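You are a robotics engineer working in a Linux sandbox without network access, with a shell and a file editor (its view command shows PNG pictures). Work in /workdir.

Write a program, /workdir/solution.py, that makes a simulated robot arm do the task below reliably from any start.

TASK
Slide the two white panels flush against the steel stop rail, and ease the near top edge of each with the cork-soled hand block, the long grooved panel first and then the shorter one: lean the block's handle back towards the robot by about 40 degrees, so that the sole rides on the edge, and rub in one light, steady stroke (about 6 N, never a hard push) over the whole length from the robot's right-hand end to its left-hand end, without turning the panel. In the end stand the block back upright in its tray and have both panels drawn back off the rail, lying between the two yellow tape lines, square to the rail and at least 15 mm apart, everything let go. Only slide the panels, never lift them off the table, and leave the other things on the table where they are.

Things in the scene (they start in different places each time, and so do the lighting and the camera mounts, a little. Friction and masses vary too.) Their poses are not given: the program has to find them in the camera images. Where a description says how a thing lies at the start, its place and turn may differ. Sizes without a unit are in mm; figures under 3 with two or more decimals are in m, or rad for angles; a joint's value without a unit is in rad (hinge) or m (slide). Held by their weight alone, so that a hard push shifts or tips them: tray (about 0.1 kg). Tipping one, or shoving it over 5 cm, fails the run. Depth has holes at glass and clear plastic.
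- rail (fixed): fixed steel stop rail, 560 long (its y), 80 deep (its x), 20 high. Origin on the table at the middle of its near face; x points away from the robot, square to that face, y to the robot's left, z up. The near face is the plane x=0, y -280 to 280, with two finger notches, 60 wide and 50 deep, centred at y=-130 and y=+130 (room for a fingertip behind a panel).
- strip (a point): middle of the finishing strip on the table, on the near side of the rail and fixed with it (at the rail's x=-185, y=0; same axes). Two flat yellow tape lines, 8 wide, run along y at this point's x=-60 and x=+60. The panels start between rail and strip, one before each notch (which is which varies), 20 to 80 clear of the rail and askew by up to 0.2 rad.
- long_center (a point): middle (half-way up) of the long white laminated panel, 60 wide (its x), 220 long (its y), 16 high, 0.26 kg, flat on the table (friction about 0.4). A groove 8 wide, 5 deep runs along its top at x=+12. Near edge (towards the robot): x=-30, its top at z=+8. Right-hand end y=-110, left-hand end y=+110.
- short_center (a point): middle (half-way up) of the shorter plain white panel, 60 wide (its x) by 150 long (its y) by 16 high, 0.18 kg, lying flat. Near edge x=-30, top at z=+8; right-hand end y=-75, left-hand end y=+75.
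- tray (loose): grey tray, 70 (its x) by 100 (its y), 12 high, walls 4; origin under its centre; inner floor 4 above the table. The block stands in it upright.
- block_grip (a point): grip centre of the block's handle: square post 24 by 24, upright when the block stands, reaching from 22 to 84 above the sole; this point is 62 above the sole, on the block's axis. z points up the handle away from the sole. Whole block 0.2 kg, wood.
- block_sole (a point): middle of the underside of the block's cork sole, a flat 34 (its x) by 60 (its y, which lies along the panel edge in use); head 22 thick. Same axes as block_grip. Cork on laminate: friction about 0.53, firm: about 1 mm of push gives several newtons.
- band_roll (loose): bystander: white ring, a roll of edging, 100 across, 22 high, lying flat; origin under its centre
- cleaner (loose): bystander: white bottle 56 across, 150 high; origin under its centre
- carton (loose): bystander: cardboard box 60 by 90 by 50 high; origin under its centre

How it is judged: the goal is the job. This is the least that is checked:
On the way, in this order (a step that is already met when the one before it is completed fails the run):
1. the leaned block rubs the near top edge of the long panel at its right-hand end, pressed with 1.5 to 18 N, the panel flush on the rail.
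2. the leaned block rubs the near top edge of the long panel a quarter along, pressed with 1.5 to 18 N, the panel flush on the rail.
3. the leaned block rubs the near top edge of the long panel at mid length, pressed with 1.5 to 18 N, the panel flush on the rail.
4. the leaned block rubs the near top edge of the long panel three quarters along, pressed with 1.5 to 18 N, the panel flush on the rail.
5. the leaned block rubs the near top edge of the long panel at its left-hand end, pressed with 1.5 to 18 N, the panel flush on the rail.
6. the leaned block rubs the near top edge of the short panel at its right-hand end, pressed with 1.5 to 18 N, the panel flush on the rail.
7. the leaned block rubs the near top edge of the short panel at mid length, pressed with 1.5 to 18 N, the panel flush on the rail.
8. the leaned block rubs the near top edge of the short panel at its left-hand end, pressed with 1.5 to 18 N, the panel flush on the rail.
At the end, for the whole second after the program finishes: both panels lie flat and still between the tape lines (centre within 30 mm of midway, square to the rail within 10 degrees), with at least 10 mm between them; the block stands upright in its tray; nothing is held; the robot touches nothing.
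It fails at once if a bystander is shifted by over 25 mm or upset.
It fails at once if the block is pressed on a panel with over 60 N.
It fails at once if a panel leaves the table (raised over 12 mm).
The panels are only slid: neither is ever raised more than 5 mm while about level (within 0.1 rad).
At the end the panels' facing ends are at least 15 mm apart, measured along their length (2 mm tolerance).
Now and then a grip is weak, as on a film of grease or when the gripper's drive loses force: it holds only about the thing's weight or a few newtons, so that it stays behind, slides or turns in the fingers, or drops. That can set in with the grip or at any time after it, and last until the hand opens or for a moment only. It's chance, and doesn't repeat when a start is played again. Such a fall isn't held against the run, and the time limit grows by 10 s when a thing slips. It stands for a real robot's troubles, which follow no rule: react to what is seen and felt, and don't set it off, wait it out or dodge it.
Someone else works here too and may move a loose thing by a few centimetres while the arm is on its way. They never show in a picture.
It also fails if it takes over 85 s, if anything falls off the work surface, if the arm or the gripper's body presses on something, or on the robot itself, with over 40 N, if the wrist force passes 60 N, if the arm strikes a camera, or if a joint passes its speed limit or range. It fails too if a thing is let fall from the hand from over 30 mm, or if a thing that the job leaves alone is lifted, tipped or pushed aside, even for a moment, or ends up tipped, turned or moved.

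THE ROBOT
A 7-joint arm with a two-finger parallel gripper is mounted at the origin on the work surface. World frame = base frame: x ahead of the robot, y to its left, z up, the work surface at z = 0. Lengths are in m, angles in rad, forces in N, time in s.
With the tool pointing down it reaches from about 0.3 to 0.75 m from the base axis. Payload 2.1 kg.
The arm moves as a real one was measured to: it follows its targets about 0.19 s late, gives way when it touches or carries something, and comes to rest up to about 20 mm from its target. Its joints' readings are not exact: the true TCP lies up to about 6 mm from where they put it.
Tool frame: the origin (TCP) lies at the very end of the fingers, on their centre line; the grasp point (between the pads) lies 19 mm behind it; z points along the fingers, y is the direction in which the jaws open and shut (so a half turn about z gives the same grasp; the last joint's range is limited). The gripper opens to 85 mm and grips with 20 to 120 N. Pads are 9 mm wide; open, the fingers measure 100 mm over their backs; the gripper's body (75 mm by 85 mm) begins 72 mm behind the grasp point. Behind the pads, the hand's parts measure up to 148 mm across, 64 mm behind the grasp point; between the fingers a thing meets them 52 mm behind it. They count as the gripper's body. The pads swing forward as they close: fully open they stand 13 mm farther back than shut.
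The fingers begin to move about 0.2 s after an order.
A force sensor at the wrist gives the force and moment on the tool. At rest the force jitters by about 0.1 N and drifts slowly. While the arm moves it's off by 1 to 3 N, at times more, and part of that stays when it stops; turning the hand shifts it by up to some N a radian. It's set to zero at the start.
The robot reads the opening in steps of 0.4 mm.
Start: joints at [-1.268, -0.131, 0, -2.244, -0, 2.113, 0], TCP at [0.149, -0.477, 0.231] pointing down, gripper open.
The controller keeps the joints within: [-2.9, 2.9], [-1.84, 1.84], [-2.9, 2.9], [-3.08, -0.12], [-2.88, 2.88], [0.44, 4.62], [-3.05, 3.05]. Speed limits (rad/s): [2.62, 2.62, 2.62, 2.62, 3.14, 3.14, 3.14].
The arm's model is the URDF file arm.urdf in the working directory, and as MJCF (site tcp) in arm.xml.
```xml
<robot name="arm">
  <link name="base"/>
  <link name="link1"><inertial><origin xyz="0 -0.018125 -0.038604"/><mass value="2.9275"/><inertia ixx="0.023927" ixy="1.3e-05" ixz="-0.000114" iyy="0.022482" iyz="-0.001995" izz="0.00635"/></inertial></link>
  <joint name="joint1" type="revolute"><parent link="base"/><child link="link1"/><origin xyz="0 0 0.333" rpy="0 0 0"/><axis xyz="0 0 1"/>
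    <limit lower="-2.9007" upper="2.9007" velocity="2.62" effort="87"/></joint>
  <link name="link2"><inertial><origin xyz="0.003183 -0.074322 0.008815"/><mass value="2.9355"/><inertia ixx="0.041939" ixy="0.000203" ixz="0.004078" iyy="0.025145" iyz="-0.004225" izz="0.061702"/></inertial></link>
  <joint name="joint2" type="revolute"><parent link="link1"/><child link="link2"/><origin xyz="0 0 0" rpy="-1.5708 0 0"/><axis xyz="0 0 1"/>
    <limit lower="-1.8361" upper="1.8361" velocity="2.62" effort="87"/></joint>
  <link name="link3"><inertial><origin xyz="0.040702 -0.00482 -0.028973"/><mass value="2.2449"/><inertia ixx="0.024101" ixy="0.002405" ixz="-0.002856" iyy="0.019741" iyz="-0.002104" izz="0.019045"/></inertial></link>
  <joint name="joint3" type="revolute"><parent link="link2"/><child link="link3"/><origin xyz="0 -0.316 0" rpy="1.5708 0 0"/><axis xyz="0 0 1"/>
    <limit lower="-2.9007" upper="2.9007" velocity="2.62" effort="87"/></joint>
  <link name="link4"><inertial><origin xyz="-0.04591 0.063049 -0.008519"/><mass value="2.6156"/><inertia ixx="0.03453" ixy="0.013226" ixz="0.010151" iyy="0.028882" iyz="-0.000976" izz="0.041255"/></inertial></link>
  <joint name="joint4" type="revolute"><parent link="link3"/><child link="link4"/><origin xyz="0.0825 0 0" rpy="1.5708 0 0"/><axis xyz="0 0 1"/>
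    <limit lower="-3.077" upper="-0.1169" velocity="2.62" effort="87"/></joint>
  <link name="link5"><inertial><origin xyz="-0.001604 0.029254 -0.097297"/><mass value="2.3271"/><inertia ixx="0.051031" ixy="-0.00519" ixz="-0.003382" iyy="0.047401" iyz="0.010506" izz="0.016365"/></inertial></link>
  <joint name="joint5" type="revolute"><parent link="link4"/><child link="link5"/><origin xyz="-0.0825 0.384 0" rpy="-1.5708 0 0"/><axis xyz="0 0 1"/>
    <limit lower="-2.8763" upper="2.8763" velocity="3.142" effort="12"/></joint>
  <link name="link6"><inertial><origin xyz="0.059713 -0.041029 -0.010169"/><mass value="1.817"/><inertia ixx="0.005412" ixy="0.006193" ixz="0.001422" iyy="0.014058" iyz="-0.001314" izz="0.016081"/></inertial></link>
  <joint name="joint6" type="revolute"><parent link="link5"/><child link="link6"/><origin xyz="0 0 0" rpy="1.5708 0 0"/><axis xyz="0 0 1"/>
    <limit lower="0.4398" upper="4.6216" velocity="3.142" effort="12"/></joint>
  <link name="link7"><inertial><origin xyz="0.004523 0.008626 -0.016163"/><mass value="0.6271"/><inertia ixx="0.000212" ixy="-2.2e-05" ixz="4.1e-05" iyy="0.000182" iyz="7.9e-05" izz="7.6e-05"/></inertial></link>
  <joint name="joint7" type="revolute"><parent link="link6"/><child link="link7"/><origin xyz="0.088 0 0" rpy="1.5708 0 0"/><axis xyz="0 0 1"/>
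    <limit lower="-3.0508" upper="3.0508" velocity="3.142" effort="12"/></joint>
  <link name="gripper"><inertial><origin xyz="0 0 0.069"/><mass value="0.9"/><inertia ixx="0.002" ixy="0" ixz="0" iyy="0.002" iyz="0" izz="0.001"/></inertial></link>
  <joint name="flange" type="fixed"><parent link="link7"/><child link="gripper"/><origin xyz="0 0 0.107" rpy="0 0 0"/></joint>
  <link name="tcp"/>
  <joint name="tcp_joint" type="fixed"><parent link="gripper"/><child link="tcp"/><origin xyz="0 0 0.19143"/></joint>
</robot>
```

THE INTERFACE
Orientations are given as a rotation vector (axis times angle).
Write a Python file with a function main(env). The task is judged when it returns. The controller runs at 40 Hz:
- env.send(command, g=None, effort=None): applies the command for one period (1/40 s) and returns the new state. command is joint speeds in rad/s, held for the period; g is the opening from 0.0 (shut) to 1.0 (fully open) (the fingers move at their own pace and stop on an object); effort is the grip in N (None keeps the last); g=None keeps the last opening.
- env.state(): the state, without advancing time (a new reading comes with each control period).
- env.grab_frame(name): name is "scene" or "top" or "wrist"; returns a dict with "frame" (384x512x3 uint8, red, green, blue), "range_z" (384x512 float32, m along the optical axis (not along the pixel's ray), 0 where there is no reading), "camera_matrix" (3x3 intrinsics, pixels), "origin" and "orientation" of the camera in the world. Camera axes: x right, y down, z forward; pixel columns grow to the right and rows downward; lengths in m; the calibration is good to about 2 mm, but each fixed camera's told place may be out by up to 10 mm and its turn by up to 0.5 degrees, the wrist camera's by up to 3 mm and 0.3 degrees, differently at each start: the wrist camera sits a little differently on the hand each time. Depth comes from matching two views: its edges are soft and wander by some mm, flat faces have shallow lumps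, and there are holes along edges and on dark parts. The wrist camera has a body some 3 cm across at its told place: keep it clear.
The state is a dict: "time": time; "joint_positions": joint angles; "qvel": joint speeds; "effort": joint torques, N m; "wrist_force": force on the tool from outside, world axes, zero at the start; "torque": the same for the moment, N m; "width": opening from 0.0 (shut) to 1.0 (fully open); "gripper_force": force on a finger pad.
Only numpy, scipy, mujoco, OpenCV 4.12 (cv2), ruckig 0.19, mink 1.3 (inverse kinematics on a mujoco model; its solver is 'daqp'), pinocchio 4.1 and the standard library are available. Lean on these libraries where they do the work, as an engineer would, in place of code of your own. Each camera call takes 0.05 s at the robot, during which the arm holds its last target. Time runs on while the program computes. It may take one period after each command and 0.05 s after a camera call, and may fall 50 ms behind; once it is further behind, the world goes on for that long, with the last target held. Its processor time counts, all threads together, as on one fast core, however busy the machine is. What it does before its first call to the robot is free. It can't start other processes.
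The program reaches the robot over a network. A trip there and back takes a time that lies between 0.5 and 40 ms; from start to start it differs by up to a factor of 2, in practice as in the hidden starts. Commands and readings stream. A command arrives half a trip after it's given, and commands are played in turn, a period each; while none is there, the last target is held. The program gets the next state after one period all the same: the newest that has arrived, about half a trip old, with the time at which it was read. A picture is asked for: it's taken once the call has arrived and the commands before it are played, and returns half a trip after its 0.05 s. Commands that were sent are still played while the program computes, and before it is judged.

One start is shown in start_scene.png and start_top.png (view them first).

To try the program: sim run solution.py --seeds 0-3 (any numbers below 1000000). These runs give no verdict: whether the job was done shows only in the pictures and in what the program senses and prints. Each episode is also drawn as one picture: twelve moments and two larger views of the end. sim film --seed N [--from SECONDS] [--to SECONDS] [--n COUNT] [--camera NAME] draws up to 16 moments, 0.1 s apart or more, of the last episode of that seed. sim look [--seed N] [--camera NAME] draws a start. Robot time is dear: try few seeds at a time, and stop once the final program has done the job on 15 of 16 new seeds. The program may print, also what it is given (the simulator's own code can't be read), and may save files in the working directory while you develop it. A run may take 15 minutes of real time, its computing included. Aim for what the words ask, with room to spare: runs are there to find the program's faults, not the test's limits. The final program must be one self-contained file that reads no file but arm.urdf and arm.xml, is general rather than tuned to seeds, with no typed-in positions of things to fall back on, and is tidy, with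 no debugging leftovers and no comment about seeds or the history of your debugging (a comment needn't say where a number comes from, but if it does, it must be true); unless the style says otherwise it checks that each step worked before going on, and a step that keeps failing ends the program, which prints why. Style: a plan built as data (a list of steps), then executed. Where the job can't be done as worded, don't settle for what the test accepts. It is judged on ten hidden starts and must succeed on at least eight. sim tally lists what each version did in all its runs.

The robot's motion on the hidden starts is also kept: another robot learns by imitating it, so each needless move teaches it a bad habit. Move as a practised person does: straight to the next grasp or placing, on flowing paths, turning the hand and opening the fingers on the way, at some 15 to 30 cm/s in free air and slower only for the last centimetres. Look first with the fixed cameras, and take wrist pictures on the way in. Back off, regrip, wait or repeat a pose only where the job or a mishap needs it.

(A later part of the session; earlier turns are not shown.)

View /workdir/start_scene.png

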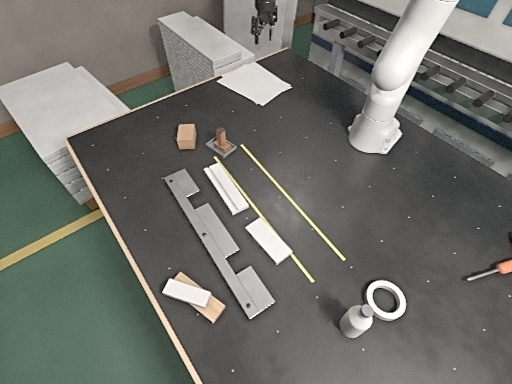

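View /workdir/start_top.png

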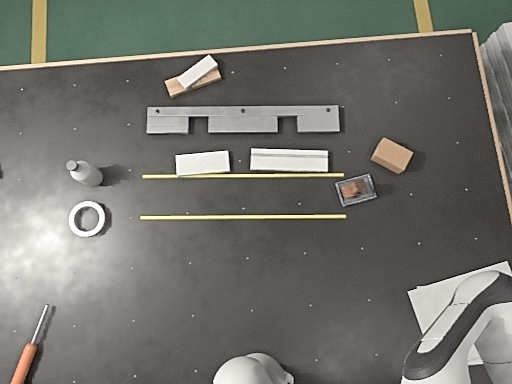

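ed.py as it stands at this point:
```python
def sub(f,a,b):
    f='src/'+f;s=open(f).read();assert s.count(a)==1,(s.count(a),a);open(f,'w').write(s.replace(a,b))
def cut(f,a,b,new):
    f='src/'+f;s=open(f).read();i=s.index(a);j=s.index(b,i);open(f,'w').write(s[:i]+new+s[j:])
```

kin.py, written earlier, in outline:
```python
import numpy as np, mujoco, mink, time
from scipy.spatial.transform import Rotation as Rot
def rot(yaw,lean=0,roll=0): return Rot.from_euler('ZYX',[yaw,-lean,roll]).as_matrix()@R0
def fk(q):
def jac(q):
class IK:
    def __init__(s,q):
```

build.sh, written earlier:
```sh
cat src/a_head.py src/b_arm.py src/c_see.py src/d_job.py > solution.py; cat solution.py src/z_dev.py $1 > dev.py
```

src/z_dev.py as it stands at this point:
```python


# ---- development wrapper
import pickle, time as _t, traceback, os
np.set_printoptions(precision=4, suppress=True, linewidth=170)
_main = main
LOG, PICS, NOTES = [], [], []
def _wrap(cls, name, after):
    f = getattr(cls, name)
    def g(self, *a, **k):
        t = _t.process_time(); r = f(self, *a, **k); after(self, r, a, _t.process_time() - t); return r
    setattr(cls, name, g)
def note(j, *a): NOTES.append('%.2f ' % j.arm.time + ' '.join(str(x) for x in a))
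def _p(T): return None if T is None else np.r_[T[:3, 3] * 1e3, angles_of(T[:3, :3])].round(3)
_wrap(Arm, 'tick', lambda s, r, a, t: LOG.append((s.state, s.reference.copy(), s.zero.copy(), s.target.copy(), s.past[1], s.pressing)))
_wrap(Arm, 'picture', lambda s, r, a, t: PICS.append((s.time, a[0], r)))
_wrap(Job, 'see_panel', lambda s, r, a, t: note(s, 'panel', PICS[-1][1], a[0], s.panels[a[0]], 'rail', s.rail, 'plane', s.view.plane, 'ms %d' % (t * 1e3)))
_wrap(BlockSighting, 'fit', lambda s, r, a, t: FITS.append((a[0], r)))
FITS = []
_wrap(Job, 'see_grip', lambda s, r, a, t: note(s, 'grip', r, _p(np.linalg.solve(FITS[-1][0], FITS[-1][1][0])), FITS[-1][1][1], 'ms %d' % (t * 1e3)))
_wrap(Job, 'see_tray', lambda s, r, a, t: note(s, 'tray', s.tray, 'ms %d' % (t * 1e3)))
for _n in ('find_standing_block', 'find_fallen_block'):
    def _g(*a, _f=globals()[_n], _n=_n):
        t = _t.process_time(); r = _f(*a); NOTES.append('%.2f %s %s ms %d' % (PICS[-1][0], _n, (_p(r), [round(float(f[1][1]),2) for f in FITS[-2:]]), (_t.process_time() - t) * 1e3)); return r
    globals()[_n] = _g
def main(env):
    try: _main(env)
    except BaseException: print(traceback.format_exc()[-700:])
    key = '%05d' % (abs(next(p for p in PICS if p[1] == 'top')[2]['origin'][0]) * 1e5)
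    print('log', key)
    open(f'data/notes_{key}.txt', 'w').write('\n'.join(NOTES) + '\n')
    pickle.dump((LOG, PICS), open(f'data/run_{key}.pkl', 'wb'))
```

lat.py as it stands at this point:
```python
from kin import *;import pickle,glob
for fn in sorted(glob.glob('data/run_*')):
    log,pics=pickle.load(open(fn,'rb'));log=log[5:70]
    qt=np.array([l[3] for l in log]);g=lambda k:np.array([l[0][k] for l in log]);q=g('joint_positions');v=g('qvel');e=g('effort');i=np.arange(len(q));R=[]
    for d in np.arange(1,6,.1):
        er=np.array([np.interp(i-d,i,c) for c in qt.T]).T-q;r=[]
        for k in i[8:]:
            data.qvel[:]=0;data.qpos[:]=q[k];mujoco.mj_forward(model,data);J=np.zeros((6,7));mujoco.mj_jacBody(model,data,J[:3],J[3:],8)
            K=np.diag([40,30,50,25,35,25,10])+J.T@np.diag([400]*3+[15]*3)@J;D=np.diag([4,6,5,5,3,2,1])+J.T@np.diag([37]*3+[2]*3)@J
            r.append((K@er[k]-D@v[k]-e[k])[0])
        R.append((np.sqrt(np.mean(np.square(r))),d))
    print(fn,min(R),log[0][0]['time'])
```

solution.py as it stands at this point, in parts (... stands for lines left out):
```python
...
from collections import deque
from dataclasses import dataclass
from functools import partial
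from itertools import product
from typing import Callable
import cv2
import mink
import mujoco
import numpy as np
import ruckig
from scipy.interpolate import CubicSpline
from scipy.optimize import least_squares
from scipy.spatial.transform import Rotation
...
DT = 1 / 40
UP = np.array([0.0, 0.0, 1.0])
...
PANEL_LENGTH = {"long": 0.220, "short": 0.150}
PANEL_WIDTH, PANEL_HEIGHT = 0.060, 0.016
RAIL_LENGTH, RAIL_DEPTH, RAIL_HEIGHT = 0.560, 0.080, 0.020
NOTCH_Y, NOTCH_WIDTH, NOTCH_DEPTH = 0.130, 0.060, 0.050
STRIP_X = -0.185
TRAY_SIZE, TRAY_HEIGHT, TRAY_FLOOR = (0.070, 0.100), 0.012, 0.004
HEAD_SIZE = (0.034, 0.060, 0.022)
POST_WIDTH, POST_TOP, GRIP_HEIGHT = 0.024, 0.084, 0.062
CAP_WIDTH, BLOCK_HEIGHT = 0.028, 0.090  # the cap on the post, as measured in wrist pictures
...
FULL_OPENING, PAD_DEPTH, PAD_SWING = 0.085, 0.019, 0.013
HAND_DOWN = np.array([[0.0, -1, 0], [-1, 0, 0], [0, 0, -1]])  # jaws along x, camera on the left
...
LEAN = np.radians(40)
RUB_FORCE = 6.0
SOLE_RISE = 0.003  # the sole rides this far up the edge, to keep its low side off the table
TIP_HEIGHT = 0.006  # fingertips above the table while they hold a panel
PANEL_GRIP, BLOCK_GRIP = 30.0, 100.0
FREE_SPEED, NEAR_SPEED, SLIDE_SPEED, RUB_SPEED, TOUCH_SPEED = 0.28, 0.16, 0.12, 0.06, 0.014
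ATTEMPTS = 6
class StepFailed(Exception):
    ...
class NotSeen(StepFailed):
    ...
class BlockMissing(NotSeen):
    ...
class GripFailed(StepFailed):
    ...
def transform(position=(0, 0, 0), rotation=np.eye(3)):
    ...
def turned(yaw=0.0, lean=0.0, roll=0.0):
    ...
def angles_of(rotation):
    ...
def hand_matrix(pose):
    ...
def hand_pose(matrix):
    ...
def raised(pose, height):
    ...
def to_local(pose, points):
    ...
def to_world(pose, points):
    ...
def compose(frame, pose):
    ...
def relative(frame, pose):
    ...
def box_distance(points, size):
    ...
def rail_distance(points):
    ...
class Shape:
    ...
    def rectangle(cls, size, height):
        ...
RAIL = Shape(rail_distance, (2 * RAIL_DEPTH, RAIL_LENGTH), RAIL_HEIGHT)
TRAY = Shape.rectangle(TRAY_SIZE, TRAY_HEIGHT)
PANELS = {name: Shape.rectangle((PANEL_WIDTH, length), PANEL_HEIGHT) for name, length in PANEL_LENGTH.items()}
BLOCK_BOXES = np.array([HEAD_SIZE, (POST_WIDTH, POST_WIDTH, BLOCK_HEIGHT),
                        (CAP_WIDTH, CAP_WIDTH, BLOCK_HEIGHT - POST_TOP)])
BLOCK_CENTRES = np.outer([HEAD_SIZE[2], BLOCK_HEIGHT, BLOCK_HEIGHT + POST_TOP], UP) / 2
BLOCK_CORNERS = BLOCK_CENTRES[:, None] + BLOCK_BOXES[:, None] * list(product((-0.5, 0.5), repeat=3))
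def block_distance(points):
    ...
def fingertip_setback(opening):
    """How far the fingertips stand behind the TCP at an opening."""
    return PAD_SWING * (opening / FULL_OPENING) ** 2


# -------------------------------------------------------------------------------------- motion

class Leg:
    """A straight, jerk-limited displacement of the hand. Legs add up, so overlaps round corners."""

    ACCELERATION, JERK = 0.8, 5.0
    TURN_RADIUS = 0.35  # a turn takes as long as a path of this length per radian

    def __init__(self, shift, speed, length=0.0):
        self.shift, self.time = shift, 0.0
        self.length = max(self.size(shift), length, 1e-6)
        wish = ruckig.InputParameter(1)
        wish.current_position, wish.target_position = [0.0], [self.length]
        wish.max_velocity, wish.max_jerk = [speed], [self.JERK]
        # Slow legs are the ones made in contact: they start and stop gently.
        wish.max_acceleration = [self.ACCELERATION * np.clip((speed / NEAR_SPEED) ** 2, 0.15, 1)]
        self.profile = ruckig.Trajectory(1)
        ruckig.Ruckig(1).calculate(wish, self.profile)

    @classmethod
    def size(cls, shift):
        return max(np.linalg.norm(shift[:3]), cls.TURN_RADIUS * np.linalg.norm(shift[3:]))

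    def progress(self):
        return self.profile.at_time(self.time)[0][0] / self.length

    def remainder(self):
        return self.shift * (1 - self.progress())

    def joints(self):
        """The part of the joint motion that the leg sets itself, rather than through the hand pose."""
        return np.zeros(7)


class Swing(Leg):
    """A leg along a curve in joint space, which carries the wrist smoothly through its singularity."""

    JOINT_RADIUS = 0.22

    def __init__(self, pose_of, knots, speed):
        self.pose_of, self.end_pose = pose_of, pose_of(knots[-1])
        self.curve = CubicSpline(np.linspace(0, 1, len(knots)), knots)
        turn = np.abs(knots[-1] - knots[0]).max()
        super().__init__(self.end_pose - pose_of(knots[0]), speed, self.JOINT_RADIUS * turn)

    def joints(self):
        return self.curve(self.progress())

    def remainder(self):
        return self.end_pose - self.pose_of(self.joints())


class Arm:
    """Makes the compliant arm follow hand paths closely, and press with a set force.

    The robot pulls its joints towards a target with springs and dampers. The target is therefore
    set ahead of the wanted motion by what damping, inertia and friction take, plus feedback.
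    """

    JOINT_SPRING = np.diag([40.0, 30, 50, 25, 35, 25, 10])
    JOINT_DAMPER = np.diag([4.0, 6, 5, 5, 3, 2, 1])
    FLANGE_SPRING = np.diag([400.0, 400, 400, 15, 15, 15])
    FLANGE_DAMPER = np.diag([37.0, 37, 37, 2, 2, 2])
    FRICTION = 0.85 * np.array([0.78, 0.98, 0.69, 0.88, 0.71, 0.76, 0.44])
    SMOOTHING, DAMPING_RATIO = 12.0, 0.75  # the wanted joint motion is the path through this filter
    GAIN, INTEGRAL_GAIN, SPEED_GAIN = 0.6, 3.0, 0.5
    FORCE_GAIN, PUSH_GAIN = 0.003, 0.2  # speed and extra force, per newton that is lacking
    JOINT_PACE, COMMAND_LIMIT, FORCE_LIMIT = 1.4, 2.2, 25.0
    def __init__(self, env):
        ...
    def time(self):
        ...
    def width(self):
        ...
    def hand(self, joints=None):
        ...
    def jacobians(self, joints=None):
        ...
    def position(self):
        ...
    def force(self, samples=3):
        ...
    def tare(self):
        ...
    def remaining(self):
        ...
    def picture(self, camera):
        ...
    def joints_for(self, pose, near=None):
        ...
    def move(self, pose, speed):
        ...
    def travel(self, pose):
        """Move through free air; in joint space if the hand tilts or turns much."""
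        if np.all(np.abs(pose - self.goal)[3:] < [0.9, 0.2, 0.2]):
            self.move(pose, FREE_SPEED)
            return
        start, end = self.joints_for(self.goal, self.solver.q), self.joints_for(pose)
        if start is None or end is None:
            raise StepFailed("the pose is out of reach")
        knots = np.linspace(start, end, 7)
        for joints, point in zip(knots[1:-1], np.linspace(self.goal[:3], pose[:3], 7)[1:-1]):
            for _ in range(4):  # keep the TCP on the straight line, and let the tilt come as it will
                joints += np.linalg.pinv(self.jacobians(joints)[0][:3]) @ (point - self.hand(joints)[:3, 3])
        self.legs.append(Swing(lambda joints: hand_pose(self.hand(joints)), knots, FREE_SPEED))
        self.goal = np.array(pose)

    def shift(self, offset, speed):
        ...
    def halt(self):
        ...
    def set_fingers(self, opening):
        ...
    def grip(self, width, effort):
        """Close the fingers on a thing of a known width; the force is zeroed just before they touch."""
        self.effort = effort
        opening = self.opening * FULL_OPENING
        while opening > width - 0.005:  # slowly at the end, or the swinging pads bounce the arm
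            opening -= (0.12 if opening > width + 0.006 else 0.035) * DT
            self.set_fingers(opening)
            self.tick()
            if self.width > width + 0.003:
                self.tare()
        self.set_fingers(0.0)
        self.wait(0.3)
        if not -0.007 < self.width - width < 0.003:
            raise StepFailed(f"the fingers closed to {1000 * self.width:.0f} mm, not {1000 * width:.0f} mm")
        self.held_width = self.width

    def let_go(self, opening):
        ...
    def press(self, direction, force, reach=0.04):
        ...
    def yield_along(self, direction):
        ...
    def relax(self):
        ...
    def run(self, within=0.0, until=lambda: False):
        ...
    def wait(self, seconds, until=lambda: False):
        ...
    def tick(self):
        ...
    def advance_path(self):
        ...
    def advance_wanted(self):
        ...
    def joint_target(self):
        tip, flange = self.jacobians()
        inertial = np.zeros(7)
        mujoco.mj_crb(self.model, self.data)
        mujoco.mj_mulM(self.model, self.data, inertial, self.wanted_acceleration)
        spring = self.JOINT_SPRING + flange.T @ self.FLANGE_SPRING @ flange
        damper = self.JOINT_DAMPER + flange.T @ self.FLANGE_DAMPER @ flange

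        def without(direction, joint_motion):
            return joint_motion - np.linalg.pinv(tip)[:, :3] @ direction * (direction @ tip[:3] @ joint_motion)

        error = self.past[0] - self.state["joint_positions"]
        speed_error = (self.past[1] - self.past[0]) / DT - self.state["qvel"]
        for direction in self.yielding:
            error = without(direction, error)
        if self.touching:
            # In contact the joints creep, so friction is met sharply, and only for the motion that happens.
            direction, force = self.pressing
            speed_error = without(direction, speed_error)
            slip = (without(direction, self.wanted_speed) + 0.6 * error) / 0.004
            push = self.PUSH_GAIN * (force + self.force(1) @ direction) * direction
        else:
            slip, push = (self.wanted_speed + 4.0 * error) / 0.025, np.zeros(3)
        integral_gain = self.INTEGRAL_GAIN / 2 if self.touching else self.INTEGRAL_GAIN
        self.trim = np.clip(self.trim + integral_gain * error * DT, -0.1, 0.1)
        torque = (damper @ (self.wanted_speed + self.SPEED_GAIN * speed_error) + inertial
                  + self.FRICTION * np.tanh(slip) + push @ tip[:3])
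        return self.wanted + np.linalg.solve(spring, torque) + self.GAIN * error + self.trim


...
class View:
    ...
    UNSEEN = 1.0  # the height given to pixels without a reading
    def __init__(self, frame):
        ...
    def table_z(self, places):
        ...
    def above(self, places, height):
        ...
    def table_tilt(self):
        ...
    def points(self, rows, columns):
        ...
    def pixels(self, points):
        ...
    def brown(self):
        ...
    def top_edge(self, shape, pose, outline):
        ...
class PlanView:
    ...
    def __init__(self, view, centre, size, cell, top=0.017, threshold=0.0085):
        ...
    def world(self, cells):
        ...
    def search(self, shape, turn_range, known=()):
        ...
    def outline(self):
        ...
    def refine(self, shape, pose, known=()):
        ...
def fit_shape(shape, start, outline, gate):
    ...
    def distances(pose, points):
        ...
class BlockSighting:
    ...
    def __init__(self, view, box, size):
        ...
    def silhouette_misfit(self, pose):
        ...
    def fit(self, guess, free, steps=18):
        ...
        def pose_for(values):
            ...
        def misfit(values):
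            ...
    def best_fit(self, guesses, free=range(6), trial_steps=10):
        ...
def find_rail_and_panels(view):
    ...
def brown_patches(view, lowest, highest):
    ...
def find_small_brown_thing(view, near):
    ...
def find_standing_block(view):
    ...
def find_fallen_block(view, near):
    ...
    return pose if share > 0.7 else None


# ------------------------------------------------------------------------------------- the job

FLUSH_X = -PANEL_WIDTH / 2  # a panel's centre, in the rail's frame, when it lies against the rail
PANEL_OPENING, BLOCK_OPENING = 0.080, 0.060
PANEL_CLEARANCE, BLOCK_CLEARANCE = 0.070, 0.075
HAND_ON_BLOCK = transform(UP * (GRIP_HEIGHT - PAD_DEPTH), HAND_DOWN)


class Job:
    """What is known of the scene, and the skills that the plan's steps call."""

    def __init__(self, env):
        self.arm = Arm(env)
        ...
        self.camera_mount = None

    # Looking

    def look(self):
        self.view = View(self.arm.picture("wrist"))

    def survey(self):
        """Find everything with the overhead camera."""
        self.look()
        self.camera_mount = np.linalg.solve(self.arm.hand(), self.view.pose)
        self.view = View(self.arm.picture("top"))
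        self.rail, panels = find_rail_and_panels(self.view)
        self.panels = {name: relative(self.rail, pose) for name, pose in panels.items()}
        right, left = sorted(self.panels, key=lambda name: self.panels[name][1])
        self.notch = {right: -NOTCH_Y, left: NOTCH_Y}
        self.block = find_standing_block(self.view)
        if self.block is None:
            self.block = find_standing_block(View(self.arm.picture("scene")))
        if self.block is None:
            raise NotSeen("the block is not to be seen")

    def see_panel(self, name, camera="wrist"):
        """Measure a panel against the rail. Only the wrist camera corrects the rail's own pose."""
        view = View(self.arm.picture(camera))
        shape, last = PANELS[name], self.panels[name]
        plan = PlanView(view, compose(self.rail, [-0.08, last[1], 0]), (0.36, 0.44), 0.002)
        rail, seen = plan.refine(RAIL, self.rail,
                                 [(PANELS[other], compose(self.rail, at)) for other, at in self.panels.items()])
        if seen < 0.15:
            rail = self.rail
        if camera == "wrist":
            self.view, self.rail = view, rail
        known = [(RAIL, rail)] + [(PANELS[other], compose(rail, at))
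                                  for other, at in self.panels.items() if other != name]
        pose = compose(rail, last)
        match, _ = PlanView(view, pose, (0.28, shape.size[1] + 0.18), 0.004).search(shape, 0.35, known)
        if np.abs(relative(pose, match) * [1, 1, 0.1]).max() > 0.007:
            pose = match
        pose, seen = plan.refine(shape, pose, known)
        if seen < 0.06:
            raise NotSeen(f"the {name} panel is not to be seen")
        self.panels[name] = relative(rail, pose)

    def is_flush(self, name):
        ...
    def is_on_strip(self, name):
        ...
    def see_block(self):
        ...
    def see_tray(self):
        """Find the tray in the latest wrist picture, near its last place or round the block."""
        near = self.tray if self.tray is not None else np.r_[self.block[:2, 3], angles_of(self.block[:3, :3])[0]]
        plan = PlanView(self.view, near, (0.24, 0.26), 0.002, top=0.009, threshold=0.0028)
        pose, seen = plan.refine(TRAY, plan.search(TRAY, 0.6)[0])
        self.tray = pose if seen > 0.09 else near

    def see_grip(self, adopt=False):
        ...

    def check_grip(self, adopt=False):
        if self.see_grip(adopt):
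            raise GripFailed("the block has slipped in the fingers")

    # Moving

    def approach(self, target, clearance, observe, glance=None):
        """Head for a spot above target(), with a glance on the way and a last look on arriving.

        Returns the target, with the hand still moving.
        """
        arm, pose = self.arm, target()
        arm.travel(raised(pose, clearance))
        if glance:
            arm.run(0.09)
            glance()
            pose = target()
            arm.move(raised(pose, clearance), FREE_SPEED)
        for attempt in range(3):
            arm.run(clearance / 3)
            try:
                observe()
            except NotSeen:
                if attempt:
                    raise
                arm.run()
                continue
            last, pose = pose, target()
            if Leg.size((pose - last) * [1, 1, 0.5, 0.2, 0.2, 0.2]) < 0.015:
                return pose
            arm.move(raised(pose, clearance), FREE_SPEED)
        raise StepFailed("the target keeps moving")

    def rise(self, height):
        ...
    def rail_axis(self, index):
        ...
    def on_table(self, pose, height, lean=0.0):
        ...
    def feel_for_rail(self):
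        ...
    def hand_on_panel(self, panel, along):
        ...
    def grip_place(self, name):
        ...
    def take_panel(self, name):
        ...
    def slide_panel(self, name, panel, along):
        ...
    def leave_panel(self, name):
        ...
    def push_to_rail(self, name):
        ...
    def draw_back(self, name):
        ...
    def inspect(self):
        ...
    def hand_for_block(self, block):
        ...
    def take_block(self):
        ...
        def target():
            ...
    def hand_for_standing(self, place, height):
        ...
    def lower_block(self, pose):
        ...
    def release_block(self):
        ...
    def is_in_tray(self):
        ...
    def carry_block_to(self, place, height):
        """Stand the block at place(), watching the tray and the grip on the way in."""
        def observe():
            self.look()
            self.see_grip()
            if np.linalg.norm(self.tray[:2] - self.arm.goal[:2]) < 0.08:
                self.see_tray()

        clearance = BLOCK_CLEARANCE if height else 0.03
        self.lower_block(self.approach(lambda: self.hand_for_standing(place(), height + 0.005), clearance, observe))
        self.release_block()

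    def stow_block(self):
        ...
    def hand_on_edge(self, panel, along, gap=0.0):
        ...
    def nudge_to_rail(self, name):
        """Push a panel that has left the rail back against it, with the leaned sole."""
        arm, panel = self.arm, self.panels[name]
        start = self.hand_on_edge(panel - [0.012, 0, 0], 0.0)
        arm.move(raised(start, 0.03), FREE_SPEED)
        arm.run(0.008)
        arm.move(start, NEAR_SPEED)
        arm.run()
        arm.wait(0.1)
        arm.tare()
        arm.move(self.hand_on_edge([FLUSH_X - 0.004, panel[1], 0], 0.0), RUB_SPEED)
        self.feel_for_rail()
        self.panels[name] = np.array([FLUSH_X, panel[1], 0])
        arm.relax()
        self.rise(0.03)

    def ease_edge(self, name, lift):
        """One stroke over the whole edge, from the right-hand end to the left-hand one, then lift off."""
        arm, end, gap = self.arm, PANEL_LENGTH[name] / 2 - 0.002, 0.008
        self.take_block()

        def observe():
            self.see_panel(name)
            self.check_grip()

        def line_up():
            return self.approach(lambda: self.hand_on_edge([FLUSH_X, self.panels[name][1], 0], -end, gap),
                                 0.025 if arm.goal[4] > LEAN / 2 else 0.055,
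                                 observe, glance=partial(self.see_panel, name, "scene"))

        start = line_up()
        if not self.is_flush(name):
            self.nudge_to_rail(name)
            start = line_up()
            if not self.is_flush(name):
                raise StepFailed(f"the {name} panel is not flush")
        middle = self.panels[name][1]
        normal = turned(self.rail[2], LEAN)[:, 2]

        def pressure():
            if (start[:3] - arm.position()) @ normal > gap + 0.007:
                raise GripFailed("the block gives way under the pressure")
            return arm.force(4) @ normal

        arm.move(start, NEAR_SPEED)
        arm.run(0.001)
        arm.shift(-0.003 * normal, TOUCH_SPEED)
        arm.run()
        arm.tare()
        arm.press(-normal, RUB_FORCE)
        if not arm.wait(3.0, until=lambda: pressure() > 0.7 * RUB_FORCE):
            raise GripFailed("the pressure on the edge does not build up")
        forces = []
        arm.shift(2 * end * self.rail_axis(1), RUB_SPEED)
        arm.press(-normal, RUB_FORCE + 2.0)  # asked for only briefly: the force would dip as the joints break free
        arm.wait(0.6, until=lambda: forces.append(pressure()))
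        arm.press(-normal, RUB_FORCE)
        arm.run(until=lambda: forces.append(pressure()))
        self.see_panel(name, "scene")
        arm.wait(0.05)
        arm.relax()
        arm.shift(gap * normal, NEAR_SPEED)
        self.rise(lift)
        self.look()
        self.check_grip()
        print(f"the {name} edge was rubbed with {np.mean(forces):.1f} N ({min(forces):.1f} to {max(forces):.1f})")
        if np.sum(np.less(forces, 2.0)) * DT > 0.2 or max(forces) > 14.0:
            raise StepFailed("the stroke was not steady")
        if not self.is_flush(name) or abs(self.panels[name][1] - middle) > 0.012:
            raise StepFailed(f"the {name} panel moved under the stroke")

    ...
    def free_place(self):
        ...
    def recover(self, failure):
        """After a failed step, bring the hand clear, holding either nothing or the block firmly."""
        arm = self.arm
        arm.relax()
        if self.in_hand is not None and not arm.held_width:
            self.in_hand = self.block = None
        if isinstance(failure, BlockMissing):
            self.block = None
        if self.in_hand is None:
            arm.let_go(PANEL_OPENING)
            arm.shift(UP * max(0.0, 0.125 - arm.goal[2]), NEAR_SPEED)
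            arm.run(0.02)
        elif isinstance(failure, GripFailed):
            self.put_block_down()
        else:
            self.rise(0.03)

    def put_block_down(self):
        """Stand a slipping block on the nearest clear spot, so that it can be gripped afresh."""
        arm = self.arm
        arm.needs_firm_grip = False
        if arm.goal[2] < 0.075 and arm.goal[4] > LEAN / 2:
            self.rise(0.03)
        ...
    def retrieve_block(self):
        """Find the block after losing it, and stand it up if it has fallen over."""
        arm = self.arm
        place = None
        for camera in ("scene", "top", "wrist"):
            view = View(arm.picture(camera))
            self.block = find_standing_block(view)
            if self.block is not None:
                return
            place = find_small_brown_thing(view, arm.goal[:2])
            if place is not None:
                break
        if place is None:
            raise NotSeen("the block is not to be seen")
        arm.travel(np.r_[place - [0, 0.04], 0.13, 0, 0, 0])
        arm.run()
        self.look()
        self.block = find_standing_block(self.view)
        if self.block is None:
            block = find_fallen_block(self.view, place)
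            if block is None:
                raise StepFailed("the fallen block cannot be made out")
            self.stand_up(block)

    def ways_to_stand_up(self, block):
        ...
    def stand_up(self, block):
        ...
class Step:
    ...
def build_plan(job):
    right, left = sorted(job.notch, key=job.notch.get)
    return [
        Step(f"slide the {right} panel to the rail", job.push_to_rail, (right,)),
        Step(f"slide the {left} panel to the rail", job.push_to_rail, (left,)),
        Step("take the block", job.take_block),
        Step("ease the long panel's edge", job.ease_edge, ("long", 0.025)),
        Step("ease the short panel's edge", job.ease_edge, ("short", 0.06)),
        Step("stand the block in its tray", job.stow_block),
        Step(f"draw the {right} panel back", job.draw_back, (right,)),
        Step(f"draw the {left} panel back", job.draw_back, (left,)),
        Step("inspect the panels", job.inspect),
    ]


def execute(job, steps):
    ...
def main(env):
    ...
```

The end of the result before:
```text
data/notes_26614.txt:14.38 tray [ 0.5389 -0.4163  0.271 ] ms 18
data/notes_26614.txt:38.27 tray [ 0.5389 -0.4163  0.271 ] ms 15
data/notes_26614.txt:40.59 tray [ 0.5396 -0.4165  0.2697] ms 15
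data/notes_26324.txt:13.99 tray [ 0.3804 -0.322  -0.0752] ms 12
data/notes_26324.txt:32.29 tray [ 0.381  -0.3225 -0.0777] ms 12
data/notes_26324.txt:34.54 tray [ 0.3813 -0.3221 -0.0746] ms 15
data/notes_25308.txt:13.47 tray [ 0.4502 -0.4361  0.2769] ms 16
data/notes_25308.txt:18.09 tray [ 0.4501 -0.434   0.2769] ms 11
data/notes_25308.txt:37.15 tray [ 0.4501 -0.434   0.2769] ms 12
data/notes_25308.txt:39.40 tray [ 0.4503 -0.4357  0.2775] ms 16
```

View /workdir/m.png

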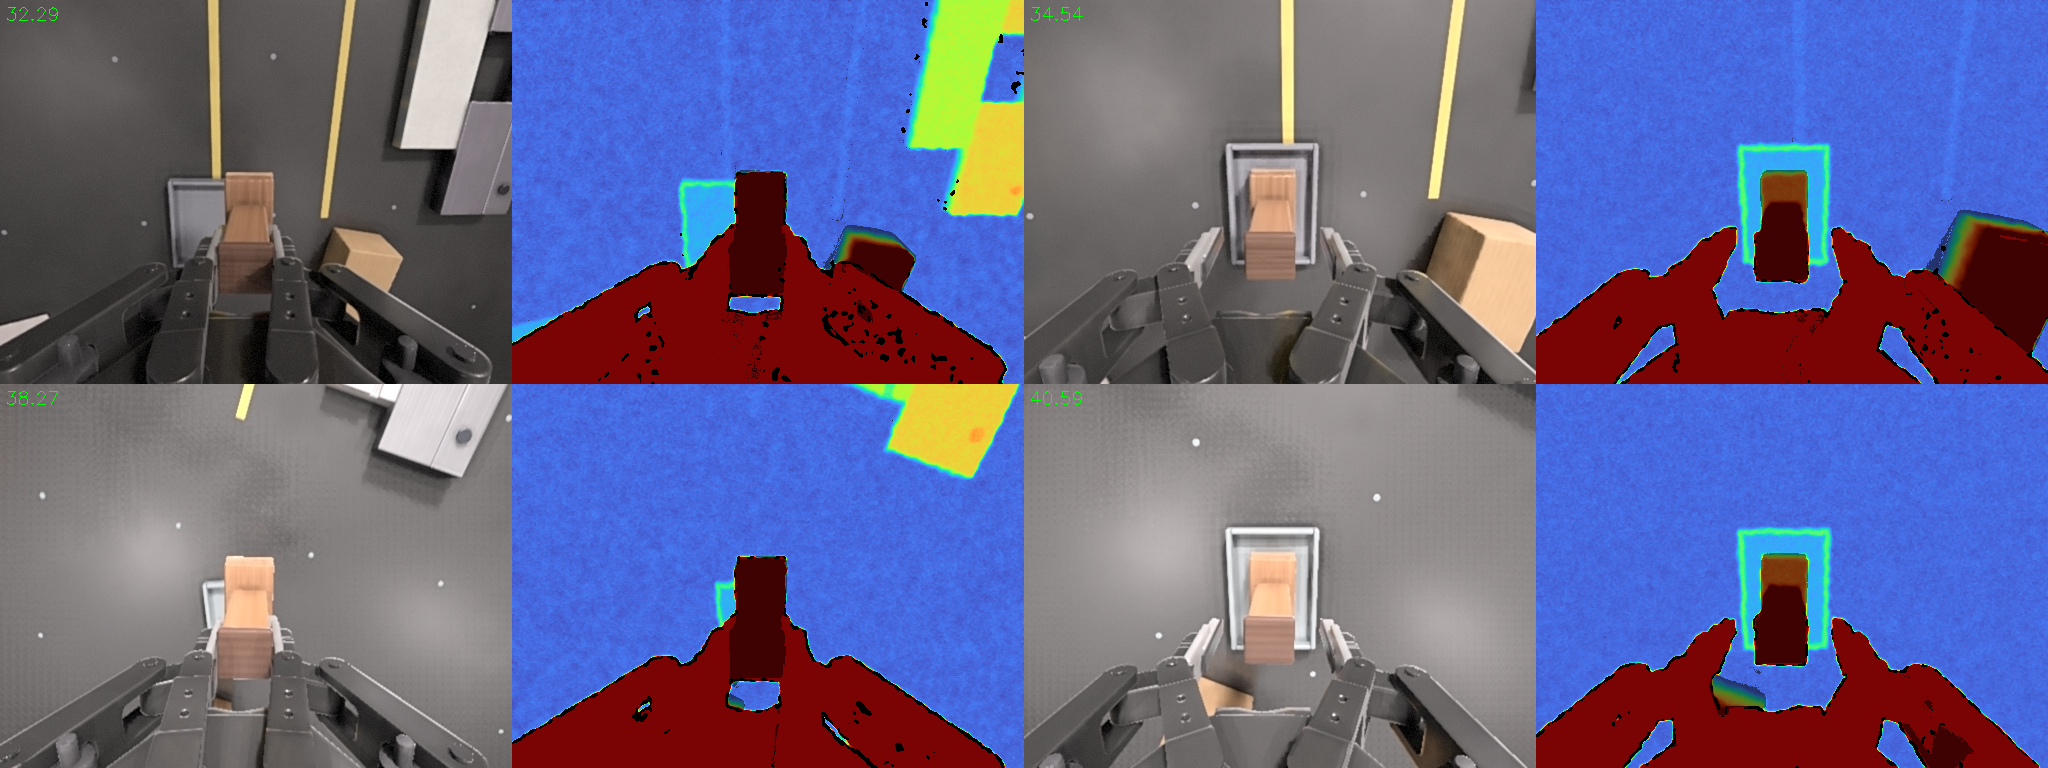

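```bash
cd /workdir; python - <<'E'
from ed import *
sub('b_arm.py',"            slip = (without(direction, self.wanted_speed) + 0.6 * error) / 0.004\n","            creep = without(direction, self.wanted_speed) + 0.001 * np.linalg.pinv(tip)[:, :3] @ direction\n            friction = 0.93 * self.FRICTION * np.tanh((creep + 0.6 * error) / 0.004)\n")
sub('b_arm.py',"            slip, push = (self.wanted_speed + 4.0 * error) / 0.025, np.zeros(3)\n","            friction = 0.85 * self.FRICTION * np.tanh((self.wanted_speed + 4.0 * error) / 0.025)\n            push = np.zeros(3)\n")
sub('b_arm.py',"FRICTION = 0.85 * np.array","FRICTION = np.array")
sub('b_arm.py',"""        torque = (damper @ (self.wanted_speed + self.SPEED_GAIN * speed_error) + inertial
                  + self.FRICTION * np.tanh(slip) + push @ tip[:3])""","        torque = damper @ (self.wanted_speed + self.SPEED_GAIN * speed_error) + inertial + friction + push @ tip[:3]")
sub('b_arm.py',"""        def without(direction, joint_motion):
            return joint_motion - np.linalg.pinv(tip)[:, :3] @ direction * (direction @ tip[:3] @ joint_motion)""","""        to_joints = np.linalg.pinv(tip)[:, :3]

        def without(direction, joint_motion):
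            return joint_motion - to_joints @ direction * (direction @ tip[:3] @ joint_motion)""")
sub('b_arm.py',"0.001 * np.linalg.pinv(tip)[:, :3] @ direction","0.001 * to_joints @ direction")
s=open('src/c_see.py').read().replace('raise StepFailed(','raise NotSeen(');open('src/c_see.py','w').write(s)
cut('d_job.py','    def survey','    def see_panel','''    def find_panels(self, cameras):
        """Search for the rail and the panels with the first of some fixed cameras that shows them all."""
        for camera in cameras:
            view = View(self.arm.picture(camera))
            try:
                rail, panels = find_rail_and_panels(view)
            except NotSeen:
                continue
            self.panels = {name: relative(rail, pose) for name, pose in panels.items()}
            return view, rail
        raise NotSeen("the rail and the panels are not to be seen")

    def survey(self):
        """Find everything with the fixed cameras, and note where the wrist camera sits on the hand."""
        self.look()
        self.camera_mount = np.linalg.solve(self.arm.hand(), self.view.pose)
        self.view, self.rail = self.find_panels(("top", "scene"))
        right, left = sorted(self.panels, key=lambda name: self.panels[name][1])
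        self.notch = {right: -NOTCH_Y, left: NOTCH_Y}
        self.block = find_standing_block(self.view)
        if self.block is None:
            self.block = find_standing_block(View(self.arm.picture("scene")))
        if self.block is None:
            raise BlockMissing("the block is not to be seen")

''')
sub('d_job.py',"""        pose, seen = plan.refine(TRAY, plan.search(TRAY, 0.6)[0])
        self.tray = pose if seen > 0.09 else near
""","""        match, _ = plan.search(TRAY, 0.6)
        pose, seen = plan.refine(TRAY, match)
        self.tray = pose if seen > 0.09 else np.r_[match[:2], near[2]]
""")
sub('d_job.py',"def approach(self, target, clearance, observe, glance=None):","def approach(self, target, clearance, observe, glance=None, look_within=None):")
sub('d_job.py',"arm.run(clearance / 3)","arm.run(look_within or clearance / 3)")
sub('d_job.py',"""        self.lower_block(self.approach(lambda: self.hand_for_standing(place(), height + 0.005), clearance, observe))
""","""        # The last look comes late, since the block in the hand hides what lies ahead of it.
        self.lower_block(self.approach(lambda: self.hand_for_standing(place(), height + 0.005), clearance,
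                                       observe, look_within=0.005))
""")
sub('d_job.py',"""        if isinstance(failure, BlockMissing):
            self.block = None
""","")
sub('d_job.py',"""        else:
            self.rise(0.03)

    def put_block""","""        else:
            self.rise(0.03)
        if isinstance(failure, BlockMissing):
            self.block = None
        elif isinstance(failure, NotSeen):
            arm.run()
            self.find_panels(("scene", "top"))

    def put_block""")
sub('d_job.py','''raise NotSeen("the block is not to be seen")''','''raise BlockMissing("the block is not to be seen")''')
cut('d_job.py','    def ease_edge','    # Mishaps','''    def line_up(self, name, gap):
        """Bring the leaned sole towards the right-hand end of a flush panel. Returns the pose a gap off the edge."""
        def target():
            return self.hand_on_edge([FLUSH_X, self.panels[name][1], 0], END_MARGIN - PANEL_LENGTH[name] / 2, gap)

        def observe():
            self.see_panel(name)
            self.check_grip()

        for _ in range(2):
            clearance = 0.025 if self.arm.goal[4] > LEAN / 2 else 0.055
            start = self.approach(target, clearance, observe, glance=partial(self.see_panel, name, "scene"))
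            if self.is_flush(name):
                return start
            self.nudge_to_rail(name)
        raise StepFailed(f"the {name} panel will not stay flush")

    def ease_edge(self, name):
        """One stroke over the whole edge, from the right-hand end to the left-hand one."""
        arm, gap = self.arm, 0.008
        self.take_block()
        start = self.line_up(name, gap)
        normal, leftward = turned(self.rail[2], LEAN)[:, 2], self.rail_axis(1)
        forces = []

        def pressure():
            if (start[:3] - arm.position()) @ normal > gap + 0.007:
                raise GripFailed("the block gives way under the pressure")
            return arm.force(4) @ normal

        def note_pressure():
            forces.append(pressure())

        arm.move(start, NEAR_SPEED)
        arm.run(0.001)
        arm.shift(-0.003 * normal, TOUCH_SPEED)
        arm.run()
        arm.tare()
        arm.press(-normal, RUB_FORCE)
        if not arm.wait(3.0, until=lambda: pressure() > 0.7 * RUB_FORCE):
            raise GripFailed("the pressure on the edge does not build up")

        middle = self.panels[name][1]
        arm.shift((PANEL_LENGTH[name] - 2 * END_MARGIN) * leftward, RUB_SPEED)
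        arm.press(-normal, RUB_FORCE + 2.0)  # only briefly: the force would dip as the joints break free
        arm.wait(0.6, until=note_pressure)
        arm.press(-normal, RUB_FORCE)
        arm.run(until=note_pressure)
        self.see_panel(name, "scene")
        dragged = self.panels[name][1] - middle
        if dragged > 0.008:  # the panel crept along the rail, and its end with it
            arm.shift(min(dragged, 0.04) * leftward, RUB_SPEED)
            arm.run(until=note_pressure)
        arm.wait(0.05)

        print(f"the {name} edge was rubbed with {np.mean(forces):.1f} N ({min(forces):.1f} to {max(forces):.1f})")
        if np.sum(np.less(forces, 2.0)) * DT > 0.2 or max(forces) > 14.0:
            raise StepFailed("the stroke was not steady")
        if not self.is_flush(name) or not -0.012 < dragged < 0.04:
            raise StepFailed(f"the {name} panel moved under the stroke")

    def lift_off(self, height):
        """Leave the edge, and make sure that the rubbing has not shifted the block in the fingers."""
        if self.arm.pressing:
            self.arm.relax()
            self.arm.shift(0.008 * turned(self.rail[2], LEAN)[:, 2], NEAR_SPEED)
            self.rise(height)
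            self.look()
            self.check_grip()

''')
sub('d_job.py','''        Step("ease the long panel's edge", job.ease_edge, ("long", 0.025)),
        Step("ease the short panel's edge", job.ease_edge, ("short", 0.06)),
''','''        Step("ease the long panel's edge", job.ease_edge, ("long",)),
        Step("lift off the long panel", job.lift_off, (0.025,)),
        Step("ease the short panel's edge", job.ease_edge, ("short",)),
        Step("lift off the short panel", job.lift_off, (0.06,)),
''')
sub('d_job.py',"PANEL_CLEARANCE, BLOCK_CLEARANCE = 0.070, 0.075\n","PANEL_CLEARANCE, BLOCK_CLEARANCE = 0.070, 0.075\nEND_MARGIN = 0.002  # the middle of the sole starts and stops this far inside a panel's ends\n")
sub('z_dev.py',"    print('log', key)\n","""    print('log', key)
    last = {}
    for n in NOTES:
        w = n.replace('[', ' ').replace(']', ' ').split()
        if w[1] == 'panel': k, v = w[3], np.array(w[4:7], float)
        elif w[1] == 'tray': k, v = 'tray', np.array(w[2:5], float)
        else: continue
        if k in last and np.abs(v - last[k])[:2].max() > .008 and not (abs(v[0] + .03) < .003 and last[k][0] < -.04 or abs(v[0] + .185) < .005): print('MOVED', w[0], k, last[k], v)
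        last[k] = v
""")
E
sh build.sh; awk 'length>120{print FILENAME": "FNR}' solution.py; sim run dev.py --seeds 10-17 | grep -v 'done: \(find\|slide\|take\|ease\|lift\|stand\|draw\)\|drawn\|printed'
```

```text
solution.py: 670
solution.py: 738
solution.py: 964
seed 10: ran (47.01 s, 0.27 s of it while the program computed)
  peaks (forces smoothed over 0.04 s; joint_speed as a share of its limit): {'wrist_N': 7.48, 'joint_speed': 0.49}
    the long edge was rubbed with 6.0 N (3.7 to 7.7)
    the short edge was rubbed with 6.1 N (4.9 to 7.7)
     45.5 s  done: inspect the panels
    log 29039
seed 11: ran (48.92 s, 0.25 s of it while the program computed)
  peaks (forces smoothed over 0.04 s; joint_speed as a share of its limit): {'wrist_N': 8.74, 'joint_speed': 0.56}
    the long edge was rubbed with 6.0 N (3.3 to 10.2)
    the short edge was rubbed with 6.1 N (4.9 to 7.5)
     47.5 s  done: inspect the panels
    log 25806
seed 12: ran (47.09 s, 0.19 s of it while the program computed)
  peaks (forces smoothed over 0.04 s; joint_speed as a share of its limit): {'wrist_N': 8.6, 'joint_speed': 0.52}
    the long edge was rubbed with 6.0 N (4.8 to 8.6)
    the short edge was rubbed with 6.1 N (5.1 to 7.7)
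     45.7 s  done: inspect the panels
    log 27077
seed 13: ran (47.04 s, 0.19 s of it while the program computed)
  peaks (forces smoothed over 0.04 s; joint_speed as a share of its limit): {'wrist_N': 7.84, 'joint_speed': 0.52}
    the long edge was rubbed with 6.0 N (4.2 to 8.3)
    the short edge was rubbed with 6.0 N (4.8 to 7.6)
     45.6 s  done: inspect the panels
    log 28751
seed 14: ran (47.0 s, 0.26 s of it while the program computed)
  peaks (forces smoothed over 0.04 s; joint_speed as a share of its limit): {'wrist_N': 7.82, 'joint_speed': 0.52}
    the long edge was rubbed with 6.2 N (5.5 to 7.9)
    the short edge was rubbed with 6.1 N (5.3 to 7.2)
     45.5 s  done: inspect the panels
    log 28385
seed 15: ran (48.24 s, 0.2 s of it while the program computed)
  peaks (forces smoothed over 0.04 s; joint_speed as a share of its limit): {'wrist_N': 7.84, 'joint_speed': 0.56}
    the long edge was rubbed with 6.0 N (5.2 to 7.0)
    the short edge was rubbed with 6.4 N (5.0 to 9.1)
     46.8 s  done: inspect the panels
    log 26290
seed 16: ran (46.01 s, 0.22 s of it while the program computed)
  peaks (forces smoothed over 0.04 s; joint_speed as a share of its limit): {'wrist_N': 7.05, 'joint_speed': 0.51}
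    the long edge was rubbed with 6.2 N (5.2 to 7.5)
    the short edge was rubbed with 6.1 N (5.0 to 7.0)
     44.6 s  done: inspect the panels
    log 26126
seed 17: ran (47.32 s, 0.2 s of it while the program computed)
  peaks (forces smoothed over 0.04 s; joint_speed as a share of its limit): {'wrist_N': 7.87, 'joint_speed': 0.55}
    the long edge was rubbed with 6.1 N (5.1 to 7.0)
    the short edge was rubbed with 6.2 N (4.5 to 7.4)
     45.9 s  done: inspect the panels
    log 28900
8 run
```

```bash
cd /workdir; cat > audit.py <<'E'
exec(open('solution.py').read())
from kin import fk
import pickle,sys,glob,os
np.set_printoptions(precision=1,suppress=True,linewidth=200)
def blobs(v):
    m=cv2.morphologyEx(((v.height>.013)&(v.height<.17)&(v.depth>0)).astype('u1'),cv2.MORPH_OPEN,np.ones((2,2),'u1'));n,l=cv2.connectedComponents(m);o={}
    for i in range(1,n):
        P=v.points(*np.nonzero(l==i));h=v.height[l==i]
        if len(P)<80: continue
        c=P[:,:2].mean(0);hh=np.percentile(h,80);br=v.brown()[l==i].mean()
        if not(.3<c[0]<.8 and .25<abs(c[1])<.62): continue
        if c[1]>0 and hh>.09:o['bottle']=P[h>.1,:2].mean(0)
        elif c[1]>.33 and hh<.03 and np.ptp(P[:,1])<.13:o['ring']=c
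        elif c[1]<0 and .044<hh<.057 and br>.5 and len(P)>500*(1.2/v.origin[2])**-2*(v.focal/419)**2*.6:o['carton']=c
    return o
for fn in sorted(glob.glob('data/run_*'),key=os.path.getmtime)[-int(sys.argv[1]):]:
    log,pics=pickle.load(open(fn,'rb'));g=lambda k:np.array([l[0][k] for l in log]);t=g('time');K=[fk(q) for q in g('joint_positions')];P=np.array([k[0] for k in K]);Z=np.array([k[1][:,2] for k in K]);X=np.array([k[1][:,0] for k in K])
    held=(g('gripper_force')>1)&(g('width')>.6);e=np.flatnonzero(np.diff(held.astype(int)));lift=[(P[a+1:b+1,2].max()-P[a+1,2])*1e3 for a,b in zip(e[::2],e[1::2])]
    rub=np.array([bool(l[5]) and l[5][0][0]>.3 for l in log]);e=np.flatnonzero(np.diff(rub.astype(int)));S=P+.043*Z
    notes=[n.replace('[',' ').replace(']',' ').split() for n in open(fn.replace('run_','notes_').replace('pkl','txt'))];st=[]
    for a,b in zip(e[::2],e[1::2]):
        w=[w for w in notes if w[1]=='panel' and w[2]=='wrist' and float(w[0])<t[a]][-1];rail=np.array(w[8:11],float);pl=np.array(w[12:15],float);L=PANEL_LENGTH[w[3]]/2
        s=to_local(rail,S[a:b+2,:2]);z=S[a:b+2,2]-np.c_[S[a:b+2,:2],np.ones(b+2-a)]@pl;u=(s[:,0]+.06)*np.cos(LEAN)+(z-.016)*np.sin(LEAN);n=-(s[:,0]+.06)*np.sin(LEAN)+(z-.016)*np.cos(LEAN)
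        st.append(np.r_[(s[30,1]-float(w[5])+L)*1e3,(s[-1,1]-float(w[5])-L)*1e3,u[40:].min()*1e3,u[40:].max()*1e3,n[60]*1e3,np.degrees(np.arccos(-Z[b,2]))])
    v=View([p for p in pics if p[1]=='top'][0][2]);b0=blobs(v);cam=P-.171*Z-.074*X
    d=np.hypot(np.maximum(np.linalg.norm(cam[:,:2]-b0['bottle'],axis=1)-.028,0),np.maximum(cam[:,2]-.15,0)).min()-.015
    r,p=find_rail_and_panels(v);mv=[np.abs(relative(r,p[k])[:2]-np.array([w for w in notes if w[1]=='panel' and w[3]==k][0][4:6],float)).max()*1e3 for k in p]
    bl=[np.array(w[3:5] if w[2]=='(array(' else 0,dtype=object) for w in notes if w[1]=='find_standing_block'][:2];mv.append(np.abs(np.diff([[float(x.strip(',')) for x in [y for y in w if y not in(',',)][3:5]] for w in notes if w[1]=='find_standing_block'][:2],axis=0)).max())
    end=''
    if pics[-1][1]=='top':
        b1=blobs(View(pics[-1][2]));end={k:round(float(np.linalg.norm(b1[k]-b0[k])*1e3),1) for k in b0 if k in b1}
    print(fn[9:14],'lift',np.array(lift),'strokes',*st,'cam-bottle %.0f'%(d*1e3),'moved',np.array(mv),end)
E
python audit.py 8
```

```text
29039 lift [1.1 1.  0.4 0.5] strokes [ 1.5 -1.6  4.6  7.4 -1.9 39.4] [ 1.7 -1.5  5.4  7.1 -0.  39.6] cam-bottle 15 moved [1.1 1.9 7. ] 
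28751 lift [0.9 0.6 0.6 0.7] strokes [ 2.6 -0.6  1.   3.8 -1.  39.7] [ 2.9 -0.3  2.   3.6 -0.  39.9] cam-bottle 60 moved [ 0.6  2.  12.3] 
27077 lift [0.4 1.2 0.5 0.5] strokes [ 1.3 -1.5  2.9  6.   0.3 39.5] [ 2.  -2.   3.8  5.4  0.8 39.6] cam-bottle 72 moved [ 0.8  1.  11.5] 
25806 lift [0.9 0.9 0.  0.4 0.5] strokes [ 2.1 -1.1  2.3  3.3  0.6 39.9] [ 1.5 -1.8  1.9  3.7 -0.1 39.8] cam-bottle 28 moved [4.2 2.4 5.2] 
28385 lift [1.1 1.2 0.4 0.5] strokes [ 1.5 -2.8  1.3  4.9 -1.9 39.4] [ 1.6 -1.6  2.6  4.9 -0.9 39.5] cam-bottle 31 moved [ 1.5  2.1 14.4] 
26126 lift [1.2 0.5 0.4 0.5] strokes [ 1.4 -2.5  2.6  6.1 -1.1 39.6] [ 1.3 -2.   3.4  5.8 -0.2 39.7] cam-bottle 78 moved [1.9 1.  2.5] 
26290 lift [1.2 1.1 0.5 0.  0.5] strokes [-0.1 -2.5  6.2  7.9  0.9 39.5] [ 0.1 -4.7  6.4  9.  -0.5 39.5] cam-bottle 92 moved [ 4.3  1.9 10.9] 
28900 lift [1.  1.1 0.5 0.5] strokes [ 1.  -1.3  2.2  4.9 -0.9 39.6] [ 1.  -4.1  3.1  6.  -0.8 39.7] cam-bottle 112 moved [1.7 2.  7.8]
```

```bash
cd /workdir; cat >> audit.py <<'E'
    dd=np.hypot(np.maximum(np.linalg.norm(cam[:,:2]-b0['bottle'],axis=1)-.028,0),np.maximum(cam[:,2]-.15,0));i=dd.argmin();print('      t %.1f'%t[i],'cam',cam[i]*1e3,'bottle',b0['bottle']*1e3,'in rail',to_local(r,b0['bottle'])*1e3,'rail',r*1e3,{k:to_local(r,b0[k])*1e3 for k in ('carton','ring') if k in b0})
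E
python audit.py 14 2>&1 | grep -A1 lift | cut -c1-200 | grep '  t '; cat > lay2.py <<'E'
exec(open('audit.py').read().split('for fn in')[0])
for fn in sorted(glob.glob('data/cap*')):
    v=View(pickle.load(open(fn,'rb'))['top']);r,p=find_rail_and_panels(v);b=blobs(v);print(r*1e3,{k:to_local(r,b[k])*1e3 for k in b})
E
python lay2.py
```

```text
      t 23.4 cam [480.7 276.3 179.7] bottle [577.9 406.8] in rail [-102.8  447.2] rail [654.8 -45.6 -57.6] {'carton': array([-100.5, -337.6])}
      t 34.6 cam [450.2 216.9 180.4] bottle [565.2 380.9] in rail [-93.8 453. ] rail [ 609.5  -79.6 -108.1] {'carton': array([  13.6, -367.7]), 'ring': array([-177. ,  498.3])}
      t 41.5 cam [490.5 282.1 180.6] bottle [558.9 431.9] in rail [-107.6  402.5] rail [709.4  43.3 108.4] {'carton': array([-150.2, -450.5]), 'ring': array([-228.3,  370.5])}
      t 8.8 cam [599.2 277.9 167.2] bottle [596.9 393.3] in rail [-97.4 317.3] rail [662.8  68.  -98. ] {'carton': array([ -80.6, -631.1])}
      t 28.8 cam [499.2 242.4 182.6] bottle [575.6 386.7] in rail [-142.3  425.3] rail [ 665.1  -52.7 -122.1] {'carton': array([ -70.9, -329.5])}
      t 52.9 cam [463.  290.9 181.4] bottle [580.5 398.6] in rail [-72.6 377.3] rail [660.7  22.8  20.2] {'carton': array([ -52.2, -433.6]), 'ring': array([-200.3,  388.1])}
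      t 29.2 cam [507.6 385.  180.5] bottle [522.2 398.4] in rail [-180.8  288.2] rail [676.7  95.4 -88.8] {'carton': array([ -56.1, -509.9]), 'ring': array([-256.8,  260.7])}
      t 29.3 cam [492.3 364.2 181.4] bottle [576.  410.8] in rail [-123.3  318.5] rail [680.8  85.7 -57.2] {'carton': array([ -30.8, -556.9]), 'ring': array([-212.2,  318.5])}
      t 28.9 cam [506.5 324.3 182. ] bottle [598.9 382.6] in rail [-107.4  335. ] rail [679.2  40.1 -79.6] {'carton': array([ -49.8, -417.5]), 'ring': array([-216.1,  403.9])}
      t 24.2 cam [456.8 371.7 179.2] bottle [515.5 365.3] in rail [-124.   308.1] rail [ 604.9   45.4 -110.2] {'carton': array([ -31.5, -436.6]), 'ring': array([-246.7,  320.3])}
      t 29.2 cam [477.9 349.3 180.9] bottle [510.1 401.8] in rail [-151.7  314.6] rail [680.9  97.1  61.7] {'carton': array([-131. , -526.1]), 'ring': array([-230.2,  267.9])}
      t 28.9 cam [506.5 282.6 182.9] bottle [539.1 393.1] in rail [-161.5  394.1] rail [685.7  -6.8 -37.7] {'carton': array([ -87.3, -474.9]), 'ring': array([-258. ,  401.9])}
      t 24.0 cam [496.1 307.5 183. ] bottle [551.1 425. ] in rail [-152.5  426.5] rail [ 657.3  -15.3 -106.8] {'carton': array([  15.8, -405.5]), 'ring': array([-258.8,  412.7])}
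      t 23.5 cam [424.9 326.3 182.8] bottle [559.8 392.9] in rail [-51.  375.6] rail [598.7  15.8 -32.3] {'carton': array([  -4.7, -424.1]), 'ring': array([-205.1,  393.3])}
[660.8  22.5  20.3] {'bottle': array([-66.1, 384.1]), 'carton': array([ -50.6, -434.5])}
[709.2  43.3 109. ] {'carton': array([-152.8, -448.4]), 'bottle': array([-111.4,  398.2]), 'ring': array([-229. ,  371.6])}
[662.8  68.4 -97.5] {'bottle': array([-105.3,  309.8]), 'carton': array([ -78.8, -632.7]), 'ring': array([-263.8,  324.1])}
[ 665.2  -52.  -122.2] {'bottle': array([-138. ,  432.9]), 'carton': array([ -71.8, -331.6]), 'ring': array([-323.2,  449.6])}
[ 609.4  -79.8 -107.9] {'bottle': array([-87.8, 466.6]), 'carton': array([  11.7, -364.5]), 'ring': array([-174.9,  501.5])}
[655.  -44.8 -57.6] {'carton': array([ -94.2, -350.1]), 'bottle': array([-100.1,  452.4])}
[620.5 -31.3 -24.1] {'carton': array([  98.2, -479.5]), 'bottle': array([-66.2, 421. ]), 'ring': array([-191.9,  415.6])}
[639.6 105.4 -60.7] {'bottle': array([-115.8,  318.9]), 'carton': array([ -16.7, -551.3]), 'ring': array([-261.3,  253.8])}
```

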